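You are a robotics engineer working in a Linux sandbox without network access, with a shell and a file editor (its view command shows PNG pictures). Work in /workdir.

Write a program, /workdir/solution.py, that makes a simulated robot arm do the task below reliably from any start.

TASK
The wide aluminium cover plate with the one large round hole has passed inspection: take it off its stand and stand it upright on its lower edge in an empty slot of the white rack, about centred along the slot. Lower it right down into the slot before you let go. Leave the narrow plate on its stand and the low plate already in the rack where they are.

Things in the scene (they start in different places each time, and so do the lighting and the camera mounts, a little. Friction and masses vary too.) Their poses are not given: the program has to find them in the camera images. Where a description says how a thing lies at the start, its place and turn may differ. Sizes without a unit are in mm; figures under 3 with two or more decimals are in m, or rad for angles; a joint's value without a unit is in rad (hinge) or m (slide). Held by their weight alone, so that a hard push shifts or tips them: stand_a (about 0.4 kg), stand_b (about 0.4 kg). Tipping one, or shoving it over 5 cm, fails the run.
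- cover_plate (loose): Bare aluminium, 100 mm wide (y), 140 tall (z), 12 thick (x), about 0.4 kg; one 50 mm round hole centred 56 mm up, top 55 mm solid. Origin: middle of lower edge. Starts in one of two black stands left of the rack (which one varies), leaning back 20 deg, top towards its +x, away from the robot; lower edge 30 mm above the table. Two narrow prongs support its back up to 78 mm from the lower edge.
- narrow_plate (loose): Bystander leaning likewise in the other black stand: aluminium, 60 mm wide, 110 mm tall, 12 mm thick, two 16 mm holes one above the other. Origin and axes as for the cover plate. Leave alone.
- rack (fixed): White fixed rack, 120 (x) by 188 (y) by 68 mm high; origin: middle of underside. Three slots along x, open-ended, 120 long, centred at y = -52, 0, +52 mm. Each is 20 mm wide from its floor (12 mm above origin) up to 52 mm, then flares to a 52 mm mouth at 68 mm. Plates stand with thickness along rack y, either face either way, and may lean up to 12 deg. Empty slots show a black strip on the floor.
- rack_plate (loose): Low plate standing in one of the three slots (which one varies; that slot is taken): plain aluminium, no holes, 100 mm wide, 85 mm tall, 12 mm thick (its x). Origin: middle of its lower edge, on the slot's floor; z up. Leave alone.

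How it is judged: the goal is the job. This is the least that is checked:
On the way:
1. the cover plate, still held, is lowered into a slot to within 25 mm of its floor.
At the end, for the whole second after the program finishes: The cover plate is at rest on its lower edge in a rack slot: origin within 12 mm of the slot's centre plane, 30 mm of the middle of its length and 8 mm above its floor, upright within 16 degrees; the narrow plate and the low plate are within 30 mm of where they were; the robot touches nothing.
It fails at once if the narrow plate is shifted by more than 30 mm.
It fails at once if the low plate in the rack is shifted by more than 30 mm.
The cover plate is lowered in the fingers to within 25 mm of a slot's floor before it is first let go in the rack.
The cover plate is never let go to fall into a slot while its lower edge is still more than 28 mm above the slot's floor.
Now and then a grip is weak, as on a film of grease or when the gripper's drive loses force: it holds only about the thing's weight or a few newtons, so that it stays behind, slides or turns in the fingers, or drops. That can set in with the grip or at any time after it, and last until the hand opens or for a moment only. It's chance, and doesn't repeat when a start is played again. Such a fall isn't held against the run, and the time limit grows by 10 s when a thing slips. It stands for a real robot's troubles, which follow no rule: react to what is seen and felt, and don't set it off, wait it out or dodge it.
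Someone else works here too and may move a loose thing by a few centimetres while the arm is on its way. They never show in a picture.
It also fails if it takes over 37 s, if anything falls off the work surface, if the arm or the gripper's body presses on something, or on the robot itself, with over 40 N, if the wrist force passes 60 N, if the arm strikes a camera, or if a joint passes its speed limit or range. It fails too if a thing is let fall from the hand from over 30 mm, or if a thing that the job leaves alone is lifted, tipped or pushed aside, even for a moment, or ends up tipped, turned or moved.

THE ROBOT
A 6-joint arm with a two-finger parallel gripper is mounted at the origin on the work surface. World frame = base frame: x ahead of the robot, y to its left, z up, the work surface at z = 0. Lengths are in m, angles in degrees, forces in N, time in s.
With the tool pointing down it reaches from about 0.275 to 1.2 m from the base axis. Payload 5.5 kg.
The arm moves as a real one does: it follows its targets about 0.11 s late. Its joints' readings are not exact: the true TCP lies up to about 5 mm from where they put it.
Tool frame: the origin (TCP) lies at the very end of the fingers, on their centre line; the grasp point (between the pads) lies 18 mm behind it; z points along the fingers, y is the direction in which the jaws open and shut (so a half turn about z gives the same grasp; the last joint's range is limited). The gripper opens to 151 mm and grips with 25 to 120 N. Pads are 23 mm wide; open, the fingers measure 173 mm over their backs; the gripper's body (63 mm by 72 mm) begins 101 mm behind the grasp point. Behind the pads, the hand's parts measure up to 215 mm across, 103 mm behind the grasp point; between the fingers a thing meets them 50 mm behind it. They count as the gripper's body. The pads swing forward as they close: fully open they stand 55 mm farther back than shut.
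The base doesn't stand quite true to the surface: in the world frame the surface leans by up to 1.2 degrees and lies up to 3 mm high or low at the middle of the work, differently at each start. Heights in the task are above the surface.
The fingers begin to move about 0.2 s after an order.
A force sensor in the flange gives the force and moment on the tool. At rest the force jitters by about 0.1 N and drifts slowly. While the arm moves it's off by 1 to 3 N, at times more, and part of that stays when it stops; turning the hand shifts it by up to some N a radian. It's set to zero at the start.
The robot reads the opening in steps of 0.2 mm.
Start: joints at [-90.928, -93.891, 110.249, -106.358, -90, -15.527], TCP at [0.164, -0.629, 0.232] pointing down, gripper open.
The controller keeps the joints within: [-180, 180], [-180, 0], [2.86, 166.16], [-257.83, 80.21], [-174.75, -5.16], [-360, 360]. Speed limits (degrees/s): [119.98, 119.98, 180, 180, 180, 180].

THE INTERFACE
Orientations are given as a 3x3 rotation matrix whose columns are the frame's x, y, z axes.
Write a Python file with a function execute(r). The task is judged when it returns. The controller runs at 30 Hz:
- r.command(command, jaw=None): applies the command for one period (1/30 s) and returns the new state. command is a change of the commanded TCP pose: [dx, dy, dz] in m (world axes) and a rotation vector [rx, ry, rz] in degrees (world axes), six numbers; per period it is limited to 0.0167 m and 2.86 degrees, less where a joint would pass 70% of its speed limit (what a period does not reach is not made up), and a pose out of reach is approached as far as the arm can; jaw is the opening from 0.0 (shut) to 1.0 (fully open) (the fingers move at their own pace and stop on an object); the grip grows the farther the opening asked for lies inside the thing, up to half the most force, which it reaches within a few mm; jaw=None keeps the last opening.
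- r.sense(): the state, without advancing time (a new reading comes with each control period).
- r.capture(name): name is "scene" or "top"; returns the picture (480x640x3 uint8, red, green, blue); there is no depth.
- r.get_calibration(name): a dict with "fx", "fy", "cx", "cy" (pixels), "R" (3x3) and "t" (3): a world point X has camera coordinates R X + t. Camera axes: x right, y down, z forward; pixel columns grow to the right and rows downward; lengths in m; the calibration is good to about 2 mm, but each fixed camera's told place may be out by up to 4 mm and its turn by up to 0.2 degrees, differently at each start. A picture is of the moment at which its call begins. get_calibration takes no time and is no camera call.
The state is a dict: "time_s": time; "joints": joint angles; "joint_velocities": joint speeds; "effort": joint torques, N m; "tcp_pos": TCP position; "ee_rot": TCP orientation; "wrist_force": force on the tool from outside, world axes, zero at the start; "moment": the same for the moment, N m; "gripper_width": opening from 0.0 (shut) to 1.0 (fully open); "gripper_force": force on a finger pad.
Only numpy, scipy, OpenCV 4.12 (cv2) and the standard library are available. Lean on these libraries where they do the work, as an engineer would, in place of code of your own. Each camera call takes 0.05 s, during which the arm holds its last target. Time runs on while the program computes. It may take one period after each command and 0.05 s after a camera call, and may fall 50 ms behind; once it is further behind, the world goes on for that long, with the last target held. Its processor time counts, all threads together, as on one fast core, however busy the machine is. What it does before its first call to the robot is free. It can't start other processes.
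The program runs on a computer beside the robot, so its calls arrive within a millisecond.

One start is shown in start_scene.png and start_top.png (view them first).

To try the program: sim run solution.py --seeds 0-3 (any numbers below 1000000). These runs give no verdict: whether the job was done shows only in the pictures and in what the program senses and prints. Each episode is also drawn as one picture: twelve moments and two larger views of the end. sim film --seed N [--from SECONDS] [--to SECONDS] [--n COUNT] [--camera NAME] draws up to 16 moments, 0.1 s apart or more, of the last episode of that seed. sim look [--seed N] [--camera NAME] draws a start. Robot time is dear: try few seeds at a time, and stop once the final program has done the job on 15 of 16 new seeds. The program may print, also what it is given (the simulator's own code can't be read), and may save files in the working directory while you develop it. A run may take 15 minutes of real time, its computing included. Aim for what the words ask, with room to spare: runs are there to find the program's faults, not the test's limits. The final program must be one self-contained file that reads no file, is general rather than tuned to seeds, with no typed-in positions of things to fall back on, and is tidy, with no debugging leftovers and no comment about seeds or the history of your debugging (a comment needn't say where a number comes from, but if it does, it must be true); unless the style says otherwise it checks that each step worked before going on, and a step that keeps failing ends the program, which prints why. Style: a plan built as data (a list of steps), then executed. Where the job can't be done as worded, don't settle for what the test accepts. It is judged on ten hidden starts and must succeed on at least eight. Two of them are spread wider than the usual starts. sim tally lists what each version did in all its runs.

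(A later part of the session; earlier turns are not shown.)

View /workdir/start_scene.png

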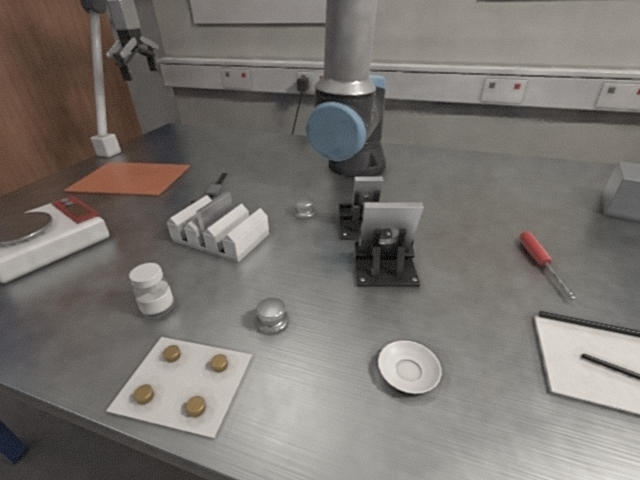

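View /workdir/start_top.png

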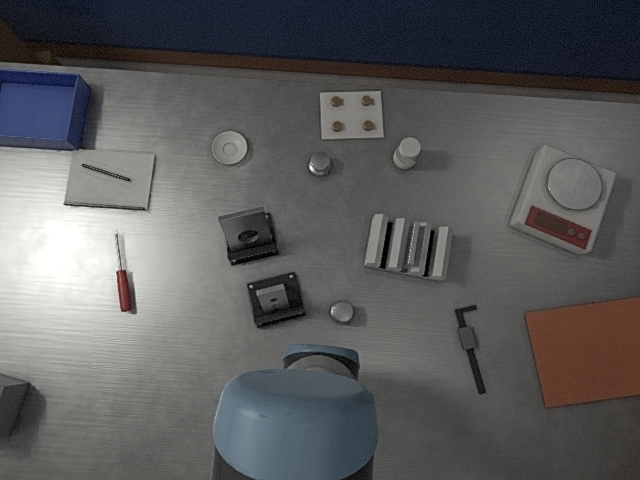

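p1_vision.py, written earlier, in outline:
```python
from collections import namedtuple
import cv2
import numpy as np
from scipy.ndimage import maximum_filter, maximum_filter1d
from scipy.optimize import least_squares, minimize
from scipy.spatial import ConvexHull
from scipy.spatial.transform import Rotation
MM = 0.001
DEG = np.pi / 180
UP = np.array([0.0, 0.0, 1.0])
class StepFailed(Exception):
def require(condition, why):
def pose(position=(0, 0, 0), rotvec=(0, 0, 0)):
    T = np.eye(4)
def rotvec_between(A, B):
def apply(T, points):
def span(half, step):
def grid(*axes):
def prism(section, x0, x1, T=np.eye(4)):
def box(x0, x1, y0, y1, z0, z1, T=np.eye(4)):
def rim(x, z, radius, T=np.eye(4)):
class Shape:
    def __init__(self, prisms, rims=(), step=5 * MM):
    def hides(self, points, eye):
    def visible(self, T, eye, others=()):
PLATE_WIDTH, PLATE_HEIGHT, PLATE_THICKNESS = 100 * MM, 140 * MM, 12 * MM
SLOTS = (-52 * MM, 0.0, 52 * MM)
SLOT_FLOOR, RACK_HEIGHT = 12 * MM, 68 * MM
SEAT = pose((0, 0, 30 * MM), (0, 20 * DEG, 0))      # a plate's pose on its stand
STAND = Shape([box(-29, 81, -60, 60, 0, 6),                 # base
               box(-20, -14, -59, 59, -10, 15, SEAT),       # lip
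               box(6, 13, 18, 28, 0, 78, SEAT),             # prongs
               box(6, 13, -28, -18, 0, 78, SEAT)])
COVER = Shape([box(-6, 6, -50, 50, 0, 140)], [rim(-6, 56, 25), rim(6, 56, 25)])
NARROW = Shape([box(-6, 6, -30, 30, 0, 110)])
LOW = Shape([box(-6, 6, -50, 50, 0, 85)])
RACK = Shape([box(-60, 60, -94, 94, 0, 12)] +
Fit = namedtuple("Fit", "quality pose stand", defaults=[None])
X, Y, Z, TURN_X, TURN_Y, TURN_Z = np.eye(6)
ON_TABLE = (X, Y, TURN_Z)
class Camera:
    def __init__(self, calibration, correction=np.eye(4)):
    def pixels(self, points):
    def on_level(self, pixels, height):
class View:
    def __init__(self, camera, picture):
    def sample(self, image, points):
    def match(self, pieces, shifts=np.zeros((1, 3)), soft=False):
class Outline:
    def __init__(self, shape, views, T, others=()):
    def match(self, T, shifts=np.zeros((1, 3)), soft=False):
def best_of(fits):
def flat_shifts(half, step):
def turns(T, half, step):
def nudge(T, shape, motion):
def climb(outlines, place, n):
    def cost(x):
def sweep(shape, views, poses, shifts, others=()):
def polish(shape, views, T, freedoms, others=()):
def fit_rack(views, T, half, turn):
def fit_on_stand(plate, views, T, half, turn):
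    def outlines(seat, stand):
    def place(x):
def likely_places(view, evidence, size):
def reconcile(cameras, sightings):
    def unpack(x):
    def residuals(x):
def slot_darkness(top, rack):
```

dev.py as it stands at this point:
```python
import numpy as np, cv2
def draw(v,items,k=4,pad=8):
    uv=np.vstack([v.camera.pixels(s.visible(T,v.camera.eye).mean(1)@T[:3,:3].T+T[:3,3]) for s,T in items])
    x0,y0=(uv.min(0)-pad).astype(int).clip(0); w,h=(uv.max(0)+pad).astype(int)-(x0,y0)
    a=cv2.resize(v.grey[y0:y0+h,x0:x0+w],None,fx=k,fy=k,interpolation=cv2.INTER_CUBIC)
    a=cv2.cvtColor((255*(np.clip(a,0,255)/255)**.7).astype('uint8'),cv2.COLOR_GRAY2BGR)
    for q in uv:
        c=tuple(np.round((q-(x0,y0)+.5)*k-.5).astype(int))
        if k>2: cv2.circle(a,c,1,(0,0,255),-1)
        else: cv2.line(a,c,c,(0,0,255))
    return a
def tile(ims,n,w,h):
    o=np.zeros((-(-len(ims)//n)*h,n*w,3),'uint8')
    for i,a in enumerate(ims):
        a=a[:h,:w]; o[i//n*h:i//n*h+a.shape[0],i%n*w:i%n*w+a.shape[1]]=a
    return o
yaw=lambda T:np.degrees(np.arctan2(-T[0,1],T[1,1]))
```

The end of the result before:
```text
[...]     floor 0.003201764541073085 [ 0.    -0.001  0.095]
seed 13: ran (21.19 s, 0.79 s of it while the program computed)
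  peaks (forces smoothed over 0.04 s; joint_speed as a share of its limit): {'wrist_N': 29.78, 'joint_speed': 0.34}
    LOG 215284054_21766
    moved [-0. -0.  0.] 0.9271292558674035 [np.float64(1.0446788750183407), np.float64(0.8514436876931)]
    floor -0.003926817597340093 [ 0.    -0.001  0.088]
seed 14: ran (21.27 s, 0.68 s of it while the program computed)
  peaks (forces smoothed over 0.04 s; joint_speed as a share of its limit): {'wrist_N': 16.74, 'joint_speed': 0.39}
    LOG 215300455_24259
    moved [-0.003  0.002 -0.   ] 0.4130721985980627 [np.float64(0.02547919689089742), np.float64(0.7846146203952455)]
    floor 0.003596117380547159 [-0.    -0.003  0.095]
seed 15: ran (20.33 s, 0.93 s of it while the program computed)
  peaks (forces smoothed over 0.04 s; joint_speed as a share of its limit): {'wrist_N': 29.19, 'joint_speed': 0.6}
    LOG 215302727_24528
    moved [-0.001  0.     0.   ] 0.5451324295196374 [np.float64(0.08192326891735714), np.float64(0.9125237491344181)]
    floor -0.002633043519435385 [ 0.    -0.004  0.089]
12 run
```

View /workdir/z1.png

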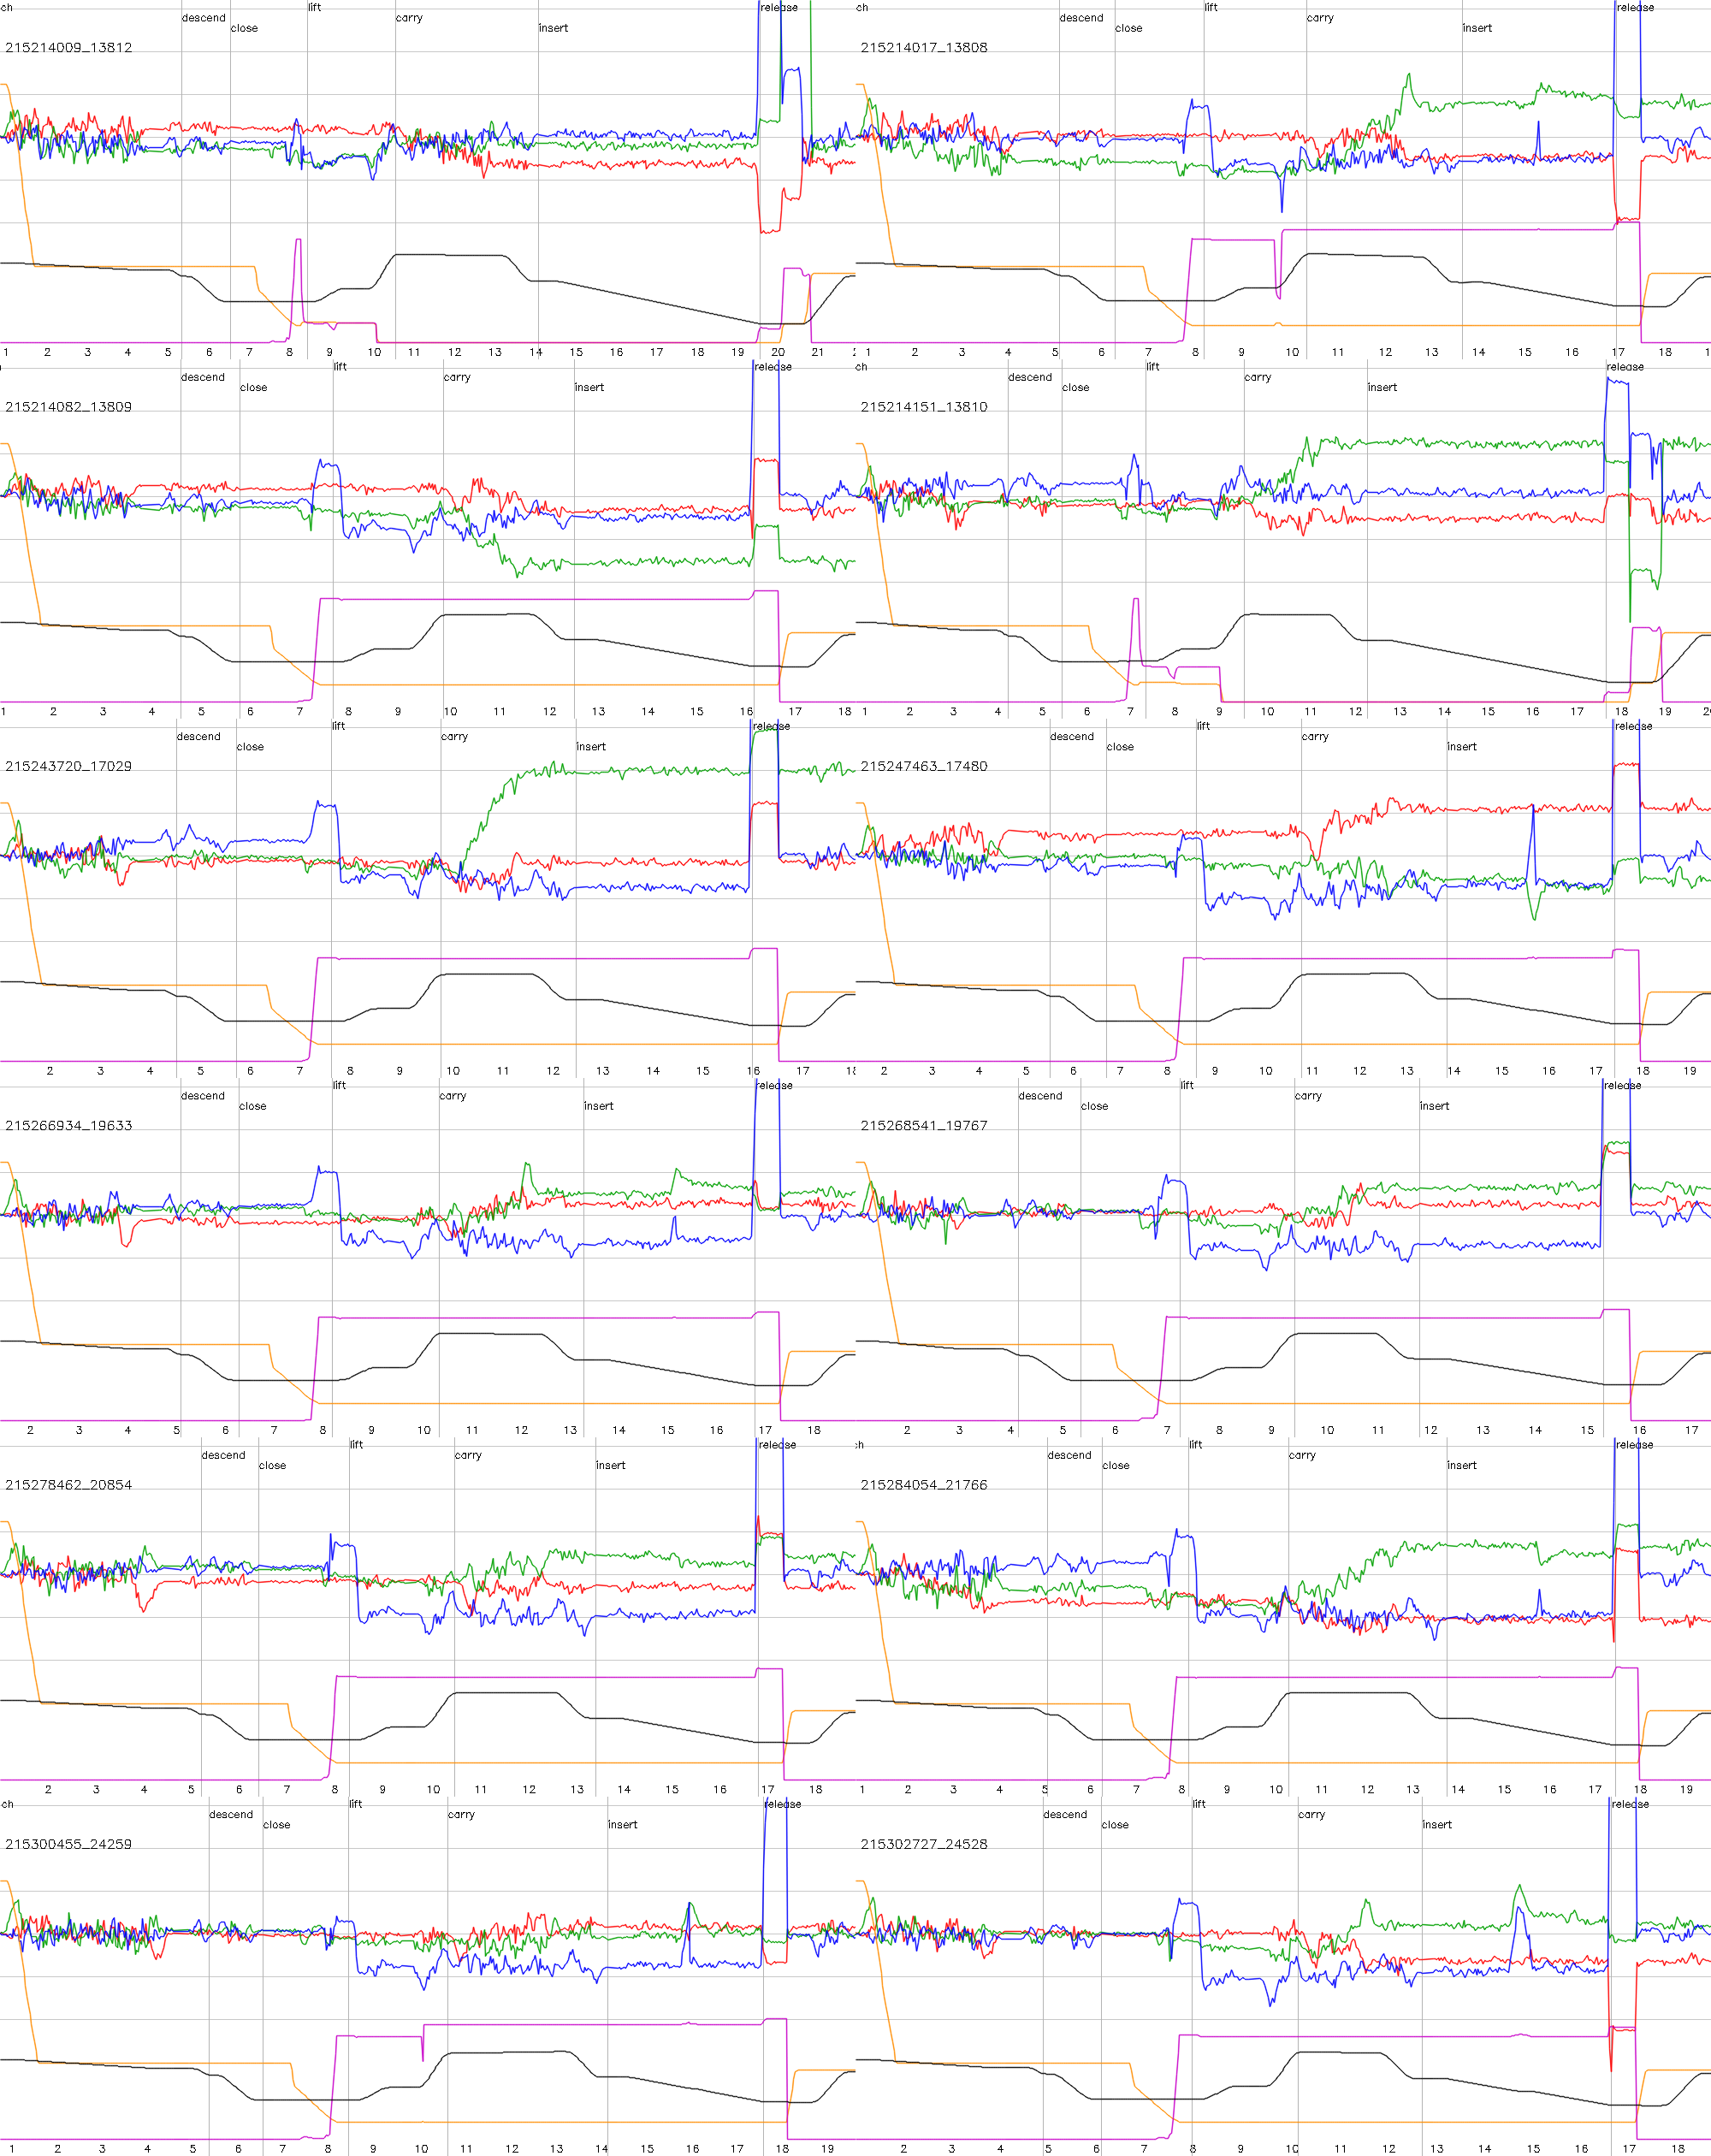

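```bash
cd /workdir; cat > dump.py <<'E'
import pickle,sys,numpy as np
np.set_printoptions(precision=2,suppress=True,linewidth=200)
L=pickle.load(open('logs/%s.pkl'%sys.argv[1],'rb'))
for s in L['s'][::int(sys.argv[4]) if len(sys.argv)>4 else 1]:
    if float(sys.argv[2])<s['time_s']<float(sys.argv[3]): print('%.2f w%.1f g%.1f'%(s['time_s'],s['gripper_width']*151,s['gripper_force']),s['ee_rot'].T@s['wrist_force'],s['ee_rot'].T@s['moment'],(s['tcp_pos']*1e3).round(1))
E
python dump.py 215214009_13812 7.4 10.3 2; echo; python dump.py 215214017_13808 9.5 10.1; echo;  python dump.py 215243720_17029 15.8 16.3; sim film --seed 7 --from 8 --to 11 --n 12; sim film --seed 4 --from 7 --to 10 --n 12
```

```text
7.42 w28.1 g0.0 [ 1.04 -1.32  0.23] [1.16 0.03 0.01] [428.5 392.4 119.3]
7.48 w26.6 g0.0 [ 0.99 -1.54  0.2 ] [1.17 0.03 0.  ] [428.5 392.4 119.3]
7.55 w24.8 g0.0 [ 1.19 -1.48  0.19] [1.16 0.03 0.01] [428.5 392.4 119.3]
7.62 w23.2 g0.5 [ 0.98 -2.35 -0.2 ] [ 1.53  0.07 -0.  ] [428.6 392.4 119.3]
7.68 w21.7 g0.6 [ 0.84 -1.55  0.22] [ 1.41  0.01 -0.01] [428.7 392.4 119.3]
7.75 w20.1 g0.1 [ 0.79 -1.16  0.29] [1.09 0.04 0.01] [428.8 392.5 119.4]
7.82 w18.6 g0.1 [ 0.58 -1.32  0.19] [1.13 0.03 0.01] [428.8 392.5 119.4]
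7.88 w16.8 g0.1 [ 0.8  -1.09  0.11] [1.16 0.04 0.01] [428.8 392.5 119.4]
7.95 w15.3 g0.1 [ 0.97 -1.16  0.27] [1.17 0.04 0.  ] [428.8 392.4 119.3]
8.02 w13.7 g2.8 [ 0.88 -2.71  2.07] [1.8  0.04 0.  ] [428.8 392.5 119.4]
8.08 w12.2 g3.4 [ 1.3  -3.33  1.94] [ 1.9   0.09 -0.01] [428.7 392.4 119.3]
8.15 w11.3 g25.2 [ 0.8  -2.42  0.21] [ 1.59 -0.02  0.01] [428.7 392.4 119.3]
8.22 w10.4 g49.9 [ 1.64 -1.68 -2.12] [1.31 0.15 0.01] [428.8 392.5 119.4]
8.28 w10.0 g60.2 [ 1.33 -2.09 -2.44] [1.4  0.07 0.  ] [428.9 392.5 119.5]
8.35 w10.0 g60.3 [ 1.32 -3.12 -1.42] [ 1.74  0.01 -0.  ] [428.9 392.5 119.5]
8.42 w11.5 g15.5 [ 0.31 -2.53  0.2 ] [ 1.73 -0.23 -0.01] [428.7 392.5 119.3]
8.48 w11.7 g11.5 [ 0.79 -2.98  1.08] [ 1.86 -0.12 -0.  ] [428.7 392.5 119.3]
8.55 w11.7 g11.2 [ 0.78 -3.07  0.95] [ 1.85 -0.12 -0.01] [428.7 392.5 119.3]
8.62 w11.7 g11.2 [ 0.69 -2.9   1.19] [ 1.87 -0.13 -0.02] [428.7 392.5 119.3]
8.68 w11.7 g11.0 [ 0.91 -3.18  2.47] [ 1.96 -0.06 -0.01] [428.7 392.4 119.4]
8.75 w11.7 g10.9 [ 1.16 -3.41  2.58] [ 2.07  0.02 -0.02] [429.  392.3 120.3]
8.82 w11.7 g10.9 [ 0.85 -3.2   2.71] [2.02 0.03 0.  ] [429.8 392.2 122.7]
8.88 w11.7 g10.9 [ 1.36 -3.75  2.11] [1.97 0.02 0.  ] [431.2 392.1 126.4]
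8.95 w11.7 g11.0 [ 0.97 -3.01  1.82] [ 1.89  0.02 -0.01] [432.8 392.  130.8]
9.02 w11.7 g11.1 [ 0.46 -2.83  2.01] [1.83 0.   0.01] [434.6 391.9 135.5]
9.08 w11.7 g9.4 [ 0.7  -2.86  2.13] [1.79 0.   0.01] [436.3 391.7 140.2]
9.15 w11.7 g7.9 [ 0.95 -3.47  1.66] [1.74 0.02 0.01] [438.  391.5 144.9]
9.22 w11.5 g9.3 [ 1.29 -3.07  2.16] [1.63 0.01 0.01] [439.7 391.4 149.4]
9.28 w11.3 g11.0 [ 1.2  -2.59  1.55] [1.54 0.02 0.  ] [441.1 391.2 153.2]
9.35 w11.3 g11.1 [ 1.02 -2.34  1.5 ] [1.52 0.01 0.01] [442.  391.2 155.5]
9.42 w11.3 g11.1 [ 0.93 -2.06  1.97] [ 1.51 -0.    0.01] [442.3 391.1 156.5]
9.48 w11.3 g11.1 [ 0.82 -2.06  1.74] [ 1.53 -0.06  0.01] [442.3 391.1 156.7]
9.55 w11.3 g11.1 [ 0.49 -2.07  1.69] [ 1.55 -0.14  0.01] [442.3 391.1 156.8]
9.62 w11.3 g11.1 [ 0.33 -2.13  1.81] [ 1.57 -0.18  0.  ] [442.3 391.1 156.8]
9.68 w11.3 g11.1 [ 0.46 -2.23  1.59] [ 1.56 -0.17  0.01] [442.3 391.1 156.8]
9.95 w11.3 g11.1 [ 0.38 -1.97  1.62] [ 1.56 -0.17 -0.  ] [442.3 391.1 156.8]
10.02 w11.3 g11.1 [ 0.29 -2.26  2.16] [ 1.59 -0.11  0.01] [442.3 391.1 156.9]
10.08 w11.3 g11.1 [ 0.79 -3.2   3.54] [ 1.73 -0.01  0.  ] [442.1 391.  158.1]
10.15 w11.1 g11.1 [ 1.42 -3.39  4.13] [1.81 0.01 0.  ] [441.9 390.9 162.6]
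10.22 w10.4 g10.7 [ 0.21 -2.27  3.54] [ 1.59  0.02 -0.  ] [441.9 390.9 171.4]
10.28 w0.2 g0.0 [ 0.3  -1.5   1.49] [1.18 0.01 0.02] [442.1 391.  183.3]

9.67 w10.0 g59.5 [ 0.26 -4.02  1.77] [1.77 0.02 0.09] [452.2 352.3 158.3]
9.70 w10.0 g59.5 [ 0.18 -4.08  2.  ] [1.79 0.02 0.09] [452.2 352.3 158.3]
9.73 w10.0 g59.6 [ 0.25 -4.08  1.96] [1.81 0.02 0.08] [452.2 352.3 158.3]
9.77 w10.0 g59.6 [ 0.39 -4.14  2.19] [1.8  0.02 0.09] [452.2 352.3 158.4]
9.80 w11.1 g30.9 [ 0.49 -4.3   2.88] [1.79 0.04 0.08] [452.1 352.2 158.8]
9.83 w11.1 g27.5 [ 0.28 -4.2   3.08] [1.91 0.04 0.08] [452.  352.2 159.7]
9.87 w11.1 g25.9 [ 0.05 -4.51  3.48] [1.89 0.06 0.09] [452.  352.2 161.4]
9.90 w11.1 g25.3 [-0.38 -4.69  3.69] [1.93 0.07 0.09] [451.9 352.1 164.1]
9.93 w9.7 g63.9 [-0.24 -4.24  7.84] [ 1.74 -0.03  0.1 ] [451.8 352.1 168. ]
9.97 w9.7 g65.6 [ 0.51 -4.2   4.23] [1.9  0.18 0.11] [451.8 352.1 172.9]
10.00 w9.7 g65.6 [ 0.14 -3.69  2.87] [1.85 0.07 0.1 ] [451.9 352.1 178.5]
10.03 w9.7 g65.6 [ 0.36 -3.3   2.2 ] [ 1.82 -0.01  0.08] [452.  352.2 184.7]
10.07 w9.7 g65.6 [ 0.54 -3.81  1.74] [1.81 0.04 0.11] [452.1 352.2 191.2]

15.82 w10.0 g59.7 [-0.52  9.53  3.35] [-0.   -0.03 -0.15] [ 431.3 -114.4  110.4]
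15.86 w10.0 g59.7 [-1.03  9.3   3.62] [-0.   -0.03 -0.15] [ 431.3 -114.4  109.6]
15.89 w10.0 g59.7 [-1.13  9.51  3.6 ] [ 0.   -0.04 -0.15] [ 431.3 -114.4  108.7]
15.93 w10.0 g59.7 [-1.1   9.73  3.8 ] [-0.02 -0.03 -0.14] [ 431.3 -114.4  107.9]
15.96 w10.0 g59.7 [-0.81  9.54  3.77] [ 0.   -0.03 -0.15] [ 431.3 -114.4  107.1]
15.99 w10.0 g59.7 [-0.89  9.69  4.26] [ 0.   -0.02 -0.15] [ 431.3 -114.4  106.2]
16.02 w10.0 g59.7 [-0.75  9.61  3.83] [-0.01 -0.02 -0.15] [ 431.3 -114.4  105.4]
16.06 w10.0 g59.7 [-0.68  9.63  3.66] [-0.   -0.03 -0.15] [ 431.3 -114.4  104.6]
16.09 w10.0 g63.6 [  4.    11.67 -18.9 ] [-0.67  1.86 -0.15] [ 431.5 -114.5  103.9]
16.12 w10.0 g65.0 [  5.65  12.82 -29.15] [-1.5   2.7  -0.18] [ 432.  -115.1  103.8]
16.16 w10.0 g65.8 [  6.07  14.04 -33.69] [-2.17  2.97 -0.17] [ 432.4 -115.5  103.9]
16.19 w10.0 g65.8 [  5.92  14.42 -33.22] [-2.32  2.97 -0.17] [ 432.6 -115.6  103.9]
16.23 w10.0 g65.7 [  6.16  14.48 -33.47] [-2.35  2.95 -0.17] [ 432.8 -115.6  103.9]
16.26 w10.0 g65.7 [  6.23  14.53 -33.18] [-2.37  2.94 -0.17] [ 432.8 -115.6  103.9]
16.29 w10.0 g65.7 [  6.1   14.56 -32.93] [-2.37  2.93 -0.17] [ 432.8 -115.7  103.9]
picture: /workdir/pics/part_0_7.png
picture: /workdir/pics/part_1_4.png
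```

View /workdir/pics/part_0_7.png

View /workdir/pics/part_1_4.png

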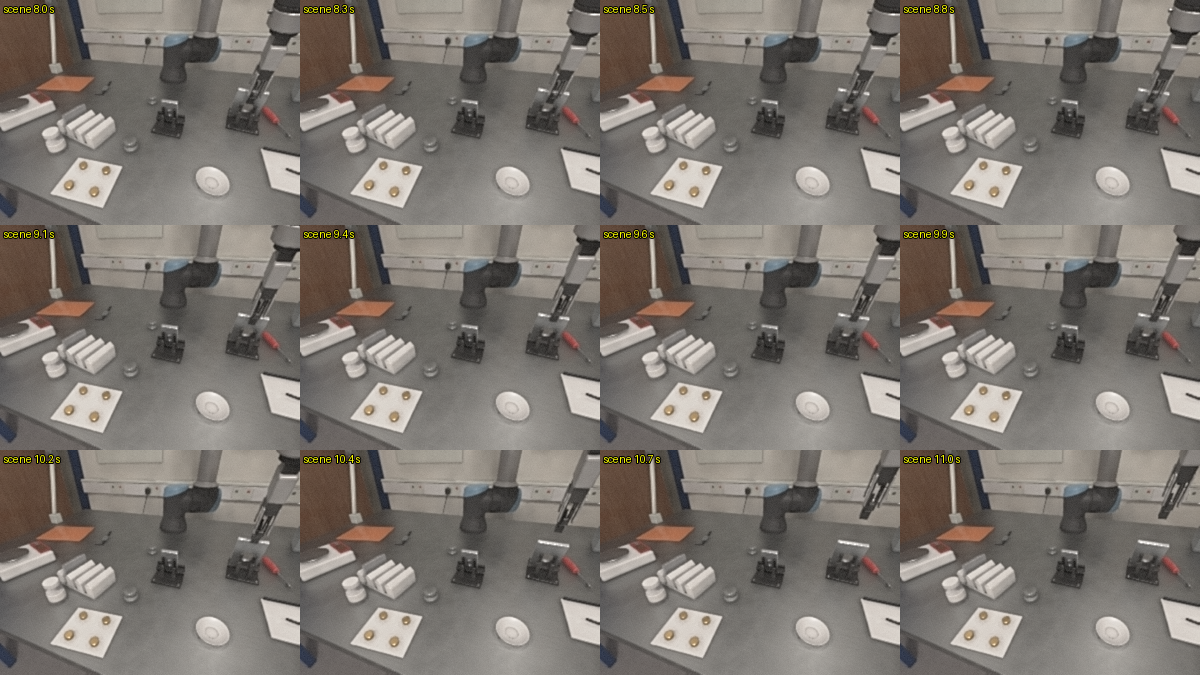

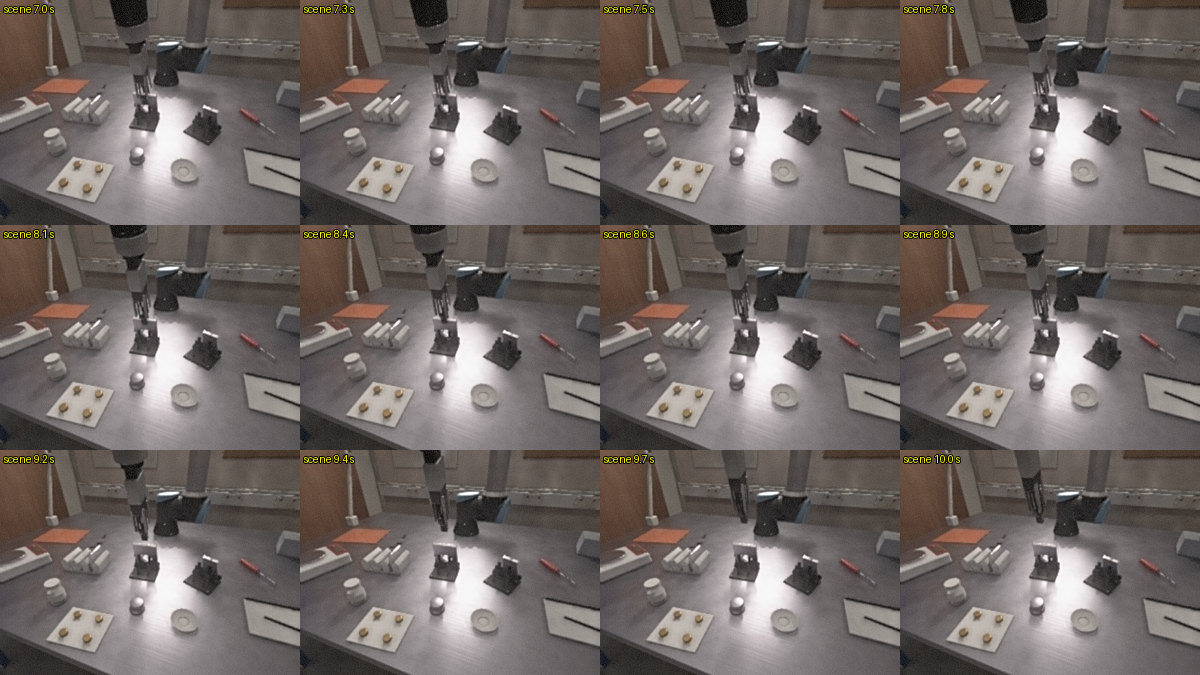

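```bash
cd /workdir; cat > exp2.py <<'E'
import numpy as np
def execute(r):
    for i in range(20): s=r.command([.008,.003,-.0098,0,0,0],0)
    for w,down in ((0,0),(44,0),(80,0),(98,0),(112,0),(126,0)):
        for i in range(22): s=r.command([0]*6,w/151)
        b=s['wrist_force'][2]
        while s['wrist_force'][2]-b<3 and s['tcp_pos'][2]>-.06: s=r.command([0,0,-.0004,0,0,0])
        print(w,round(s['gripper_width']*151,1),(s['tcp_pos']*1000).round(1))
        for i in range(4): s=r.command([0,0,.001,0,0,0])
E
sim run exp2.py --seeds 1
cat > t2.py <<'E'
from p1_vision import *; from dev import *; import pickle,glob
np.set_printoptions(precision=2,suppress=True,linewidth=220)
G0=np.array([[0,1,0,0],[1,0,0,0],[0,0,-1,0.092],[0,0,0,1.]])
HAND=Shape([box(-12,12,s*6,s*17,-45,0) for s in (1,-1)]+[box(-17,17,-35,35,-130,-45)])
ims=[];out=[]
for f in sorted(glob.glob('old/*')+glob.glob('logs/*')):
    L=pickle.load(open(f,'rb')); I=L['img']
    def views(k,cams): return [View(c,np.mean([I[4*k+2*j+i][2] for i in (0,1)],0,dtype='f4')) for j,c in enumerate(cams)]
    V=views(0,[Camera(L[n]) for n in ('top','scene')]); table,rack,cover,narrow=survey_views(*V); cams=[v.camera for v in V]
    V1=views(4,cams); s=I[16][0]; tcp=pose(s['tcp_pos']); tcp[:3,:3]=s['ee_rot']
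    T=tcp@np.linalg.inv(G0); oth=[(HAND,tcp),(RACK,rack.pose)]
    piv=pose((0,0,.11))
    sh=grid([0],span(.021,.003),np.arange(-.048,.01,.003))@T[:3,:3].T
    ro=sweep(COVER,V1[1:],[T@piv@pose(rotvec=(a,0,0))@np.linalg.inv(piv) for a in span(20*DEG,4*DEG)],sh,oth)
    fit=best_of(polish(COVER,V1[1:],r.pose,(Y,Z,TURN_X),oth) for r in ro[:2])
    d=np.linalg.inv(T)@fit.pose
    n2=fit_on_stand(NARROW,V1,narrow.stand,48*MM,10*DEG); st=polish(STAND,V1,cover.stand,ON_TABLE)
    S=L['s']; t0=[t for t,m in L['marks'] if m=='close'][0]; C=[x for x in S if t0<x['time_s']<t0+1.4]
    Fy=np.array([x['ee_rot'][:,1]@x['wrist_force'] for x in C]); Fy-=Fy[:8].mean()
    w=np.array([x['gripper_width']*151 for x in C]); g=np.array([x['gripper_force'] for x in C])
    k=np.nonzero((w<28)&(w>11.5))[0]
    print(f[-9:],'q%.2f'%fit.quality,'next %.2f'%ro[0].quality,d[:3,3]*1e3,'%.1f'%(rotvec_between(np.eye(4),d)[0]/DEG),'narrow',(n2.pose-narrow.pose)[:2,3]*1e3,'stand',(st.pose-cover.stand)[:2,3]*1e3)
    print('     ',Fy[k].round(1),'\n     ',g[k].round(1))
    ims.append(draw(V1[1],[(COVER,fit.pose)],4,20))
cv2.imwrite('z1.png',tile(ims,6,330,420))
E
OMP_NUM_THREADS=1 python t2.py
```

View /workdir/z1.png

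```text
seed 1: ran (13.57 s)
  peaks (forces smoothed over 0.04 s; joint_speed as a share of its limit): {'wrist_N': 30.08, 'joint_speed': 0.19}
  printed:
    0 0.0 [ 323.8 -569.1   10.5]
    44 44.0 [ 323.8 -569.1    7.7]
    80 80.1 [ 3.238e+02 -5.690e+02  4.000e-01]
    98 98.0 [ 323.8 -569.1   -5.5]
    112 112.0 [ 323.8 -569.   -11.6]
    126 126.1 [ 323.8 -569.1  -19.4]
seed 1 drawn, picture: /workdir/pics/film_30_1.png
1 run
13812.pkl q0.14 next 0.06 [-0.   43.43 10.2 ] 7.3 narrow [0.07 0.33] stand [ 1.5  -0.41]
      [ 0.  -0.1 -0.1 -0.   0.  -0.9 -1.  -0.1  0.3  0.3 -0.   0.1  0.   0.4  0.2  0.3  0.6] 
      [0.  0.  0.  0.  0.  0.5 0.8 0.6 0.3 0.1 0.1 0.1 0.1 0.1 0.1 0.1 0.3]
13808.pkl q1.13 next 0.66 [  0.    -6.23 -11.08] -1.7 narrow [0.29 0.  ] stand [ 0.   -0.16]
      [ 0.1  0.  -0.2 -0.   0.  -0.1  0.1  0.   0.  -0.  -0.1  0.1 -0.1  0.   0.1 -0.8 -1.6] 
      [0.  0.  0.  0.  0.  0.  0.  0.  0.  0.  0.  0.  0.  0.  0.  0.5 0.9]
13809.pkl q0.64 next 0.37 [-0.    5.73 -1.08] 0.0 narrow [ 0.09 -0.1 ] stand [0.61 0.39]
      [ 0.1 -0.1 -0.  -0.   0.  -0.1  0.   0.1 -0.   0.1 -0.  -0.4 -0.4 -1.2 -1.5 -1.4 -1.3] 
      [0.  0.  0.  0.  0.  0.  0.  0.  0.  0.  0.  0.3 0.3 0.4 0.7 0.8 0.8]
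13810.pkl q0.16 next 0.03 [  0.   -23.95 -22.91] 2.1 narrow [0.01 0.1 ] stand [0.4  0.01]
      [ 0.1 -0.1  0.  -0.1  0.   0.  -0.   0.1  0.1  0.   0.2  0.1 -0.8 -0.9 -1.2 -1.1 -2.1 -2. ] 
      [0.  0.  0.  0.  0.  0.  0.  0.  0.  0.  0.  0.  0.4 0.4 0.5 0.5 0.7 0.9]
17029.pkl q1.11 next 0.68 [-0.   15.2  -4.23] -0.5 narrow [0.07 0.04] stand [0.34 0.1 ]
      [-0.2  0.1 -0.   0.  -0.1 -0.1 -0.1  0.1 -0.1  0.1 -0.1 -0.2 -0.1 -0.   0.1 -0.5 -0.9] 
      [0.  0.  0.  0.  0.  0.  0.  0.  0.  0.  0.  0.  0.  0.  0.  0.2 0.4]
17480.pkl q1.15 next 0.70 [ 0.   10.91 -6.06] 0.7 narrow [-0.15  0.24] stand [-1.    0.12]
      [ 0.   0.   0.2  0.1  0.1  0.1  0.3  0.   0.1  0.2 -0.1 -0.   0.  -1.3 -0.8 -0.6 -1.2] 
      [0.  0.  0.  0.  0.  0.  0.  0.  0.  0.  0.  0.  0.  0.4 0.3 0.4 0.5]
19633.pkl q1.00 next 0.64 [-0.    0.36 -4.36] 0.0 narrow [-0.15 -0.34] stand [-0.35 -0.38]
      [ 0.  -0.1  0.1  0.1 -0.   0.1 -0.  -0.1  0.1  0.1  0.1 -0.1  0.1  0.   0.1 -0.  -0.9] 
      [0.  0.  0.  0.  0.  0.  0.  0.  0.  0.  0.  0.  0.  0.  0.  0.  0.4]
19767.pkl q0.98 next 0.60 [-0.    6.12 -3.31] -0.2 narrow [ 0.03 -0.11] stand [-0.32  0.07]
      [-0.  -0.2 -0.1 -0.2  0.   0.1  0.1 -0.   0.1 -1.  -2.  -2.1 -2.  -1.9 -2.  -1.6 -1.4] 
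      [0.  0.  0.  0.  0.  0.  0.  0.  0.  0.5 1.1 1.2 1.1 1.1 1.1 1.1 1.1]
20854.pkl q0.67 next 0.38 [ 0.   11.82 -9.2 ] 0.1 narrow [0.07 0.06] stand [-2.14  0.24]
      [ 0.2  0.2  0.1 -0.   0.  -0.   0.1 -0.2  0.2  0.2  0.1  0.   0.2  0.2  0.  -0.9 -1.8] 
      [0.  0.  0.  0.  0.  0.  0.  0.  0.  0.  0.  0.  0.  0.  0.  0.5 1.1]
21766.pkl q1.02 next 0.63 [ 0.    5.92 -0.1 ] -0.5 narrow [ 0.06 -0.04] stand [-0.94  0.41]
      [ 0.   0.1 -0.  -0.1 -0.1 -1.2 -0.7 -0.6 -1.3 -2.1 -2.4 -2.3 -2.  -1.9 -1.3 -1.1 -0.5] 
      [0.  0.  0.  0.  0.  0.5 0.5 0.6 0.7 1.1 1.2 1.3 1.2 1.2 1.1 1.  0.8]
24259.pkl q0.99 next 0.58 [-0.   -8.45 -7.39] -3.1 narrow [ 0.03 -0.29] stand [-2.13 -0.09]
      [-1.  -1.5 -1.6 -1.6 -1.4 -0.8 -0.5 -0.3  0.3  0.5  0.4  0.6  0.6  0.6  0.3  0.1 -0.4] 
      [0.5 0.9 1.1 1.1 1.  1.  0.9 0.7 0.4 0.2 0.1 0.1 0.1 0.1 0.1 0.1 0.8]
24528.pkl q0.83 next 0.48 [ 0.   -7.58 -5.94] -1.2 narrow [ 0.   -0.02] stand [-0.87 -0.45]
      [ 0.1  0.1  0.1 -0.   0.1 -0.   0.   0.2  0.1  0.1 -0.7 -1.4 -1.3 -1.  -0.3  0.1  0.3] 
      [0.  0.  0.  0.  0.  0.  0.  0.  0.  0.  0.3 0.9 1.  0.9 0.7 0.5 0.4]
_6589.pkl q0.88 next 0.56 [ 0.    8.39 -4.3 ] 0.3 narrow [-0.21 -0.81] stand [-0.66  0.19]
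      [-0.  -0.  -0.1 -0.1 -0.1 -0.1 -0.2 -0.  -0.  -0.1  0.1 -0.1  0.1  0.1 -0.1 -0.7 -1.4] 
      [0.  0.  0.  0.  0.  0.  0.  0.  0.  0.  0.  0.  0.  0.  0.  0.4 0.9]
_6591.pkl q0.70 next 0.44 [ -0.   -12.02  -8.33] -1.4 narrow [-0.1  -0.03] stand [-0.09 -0.5 ]
      [-0.1  0.1  0.   0.1  0.  -0.  -0.  -0.   0.1 -0.2  0.3  0.  -0.1 -0.  -0.7 -0.6 -0.6] 
      [0.  0.  0.  0.  0.  0.  0.  0.  0.  0.  0.  0.  0.  0.  0.4 0.4 0.4]
_6587.pkl q1.02 next 0.68 [-0.    5.91 -1.13] 0.6 narrow [ 0.12 -0.15] stand [-0.64  0.36]
      [-0.1 -0.1 -0.1  0.   0.1  0.  -0.1 -0.2  0.1 -0.   0.1 -0.5 -1.9 -1.9 -1.5 -1.2 -0.6] 
      [0.  0.  0.  0.  0.  0.  0.  0.  0.  0.  0.  0.2 1.  1.1 1.1 1.1 1. ]
_6588.pkl q0.93 next 0.58 [ 0.    4.24 -2.16] -0.5 narrow [-0.02 -0.05] stand [-0.48  0.61]
      [ 0.   0.1  0.1  0.   0.1  0.1  0.1  0.2  0.1  0.1 -0.1  0.1 -0.7 -1.5 -1.3 -1.3 -0.6] 
      [0.  0.  0.  0.  0.  0.  0.  0.  0.  0.  0.  0.  0.3 0.9 1.1 1.1 1. ]
```

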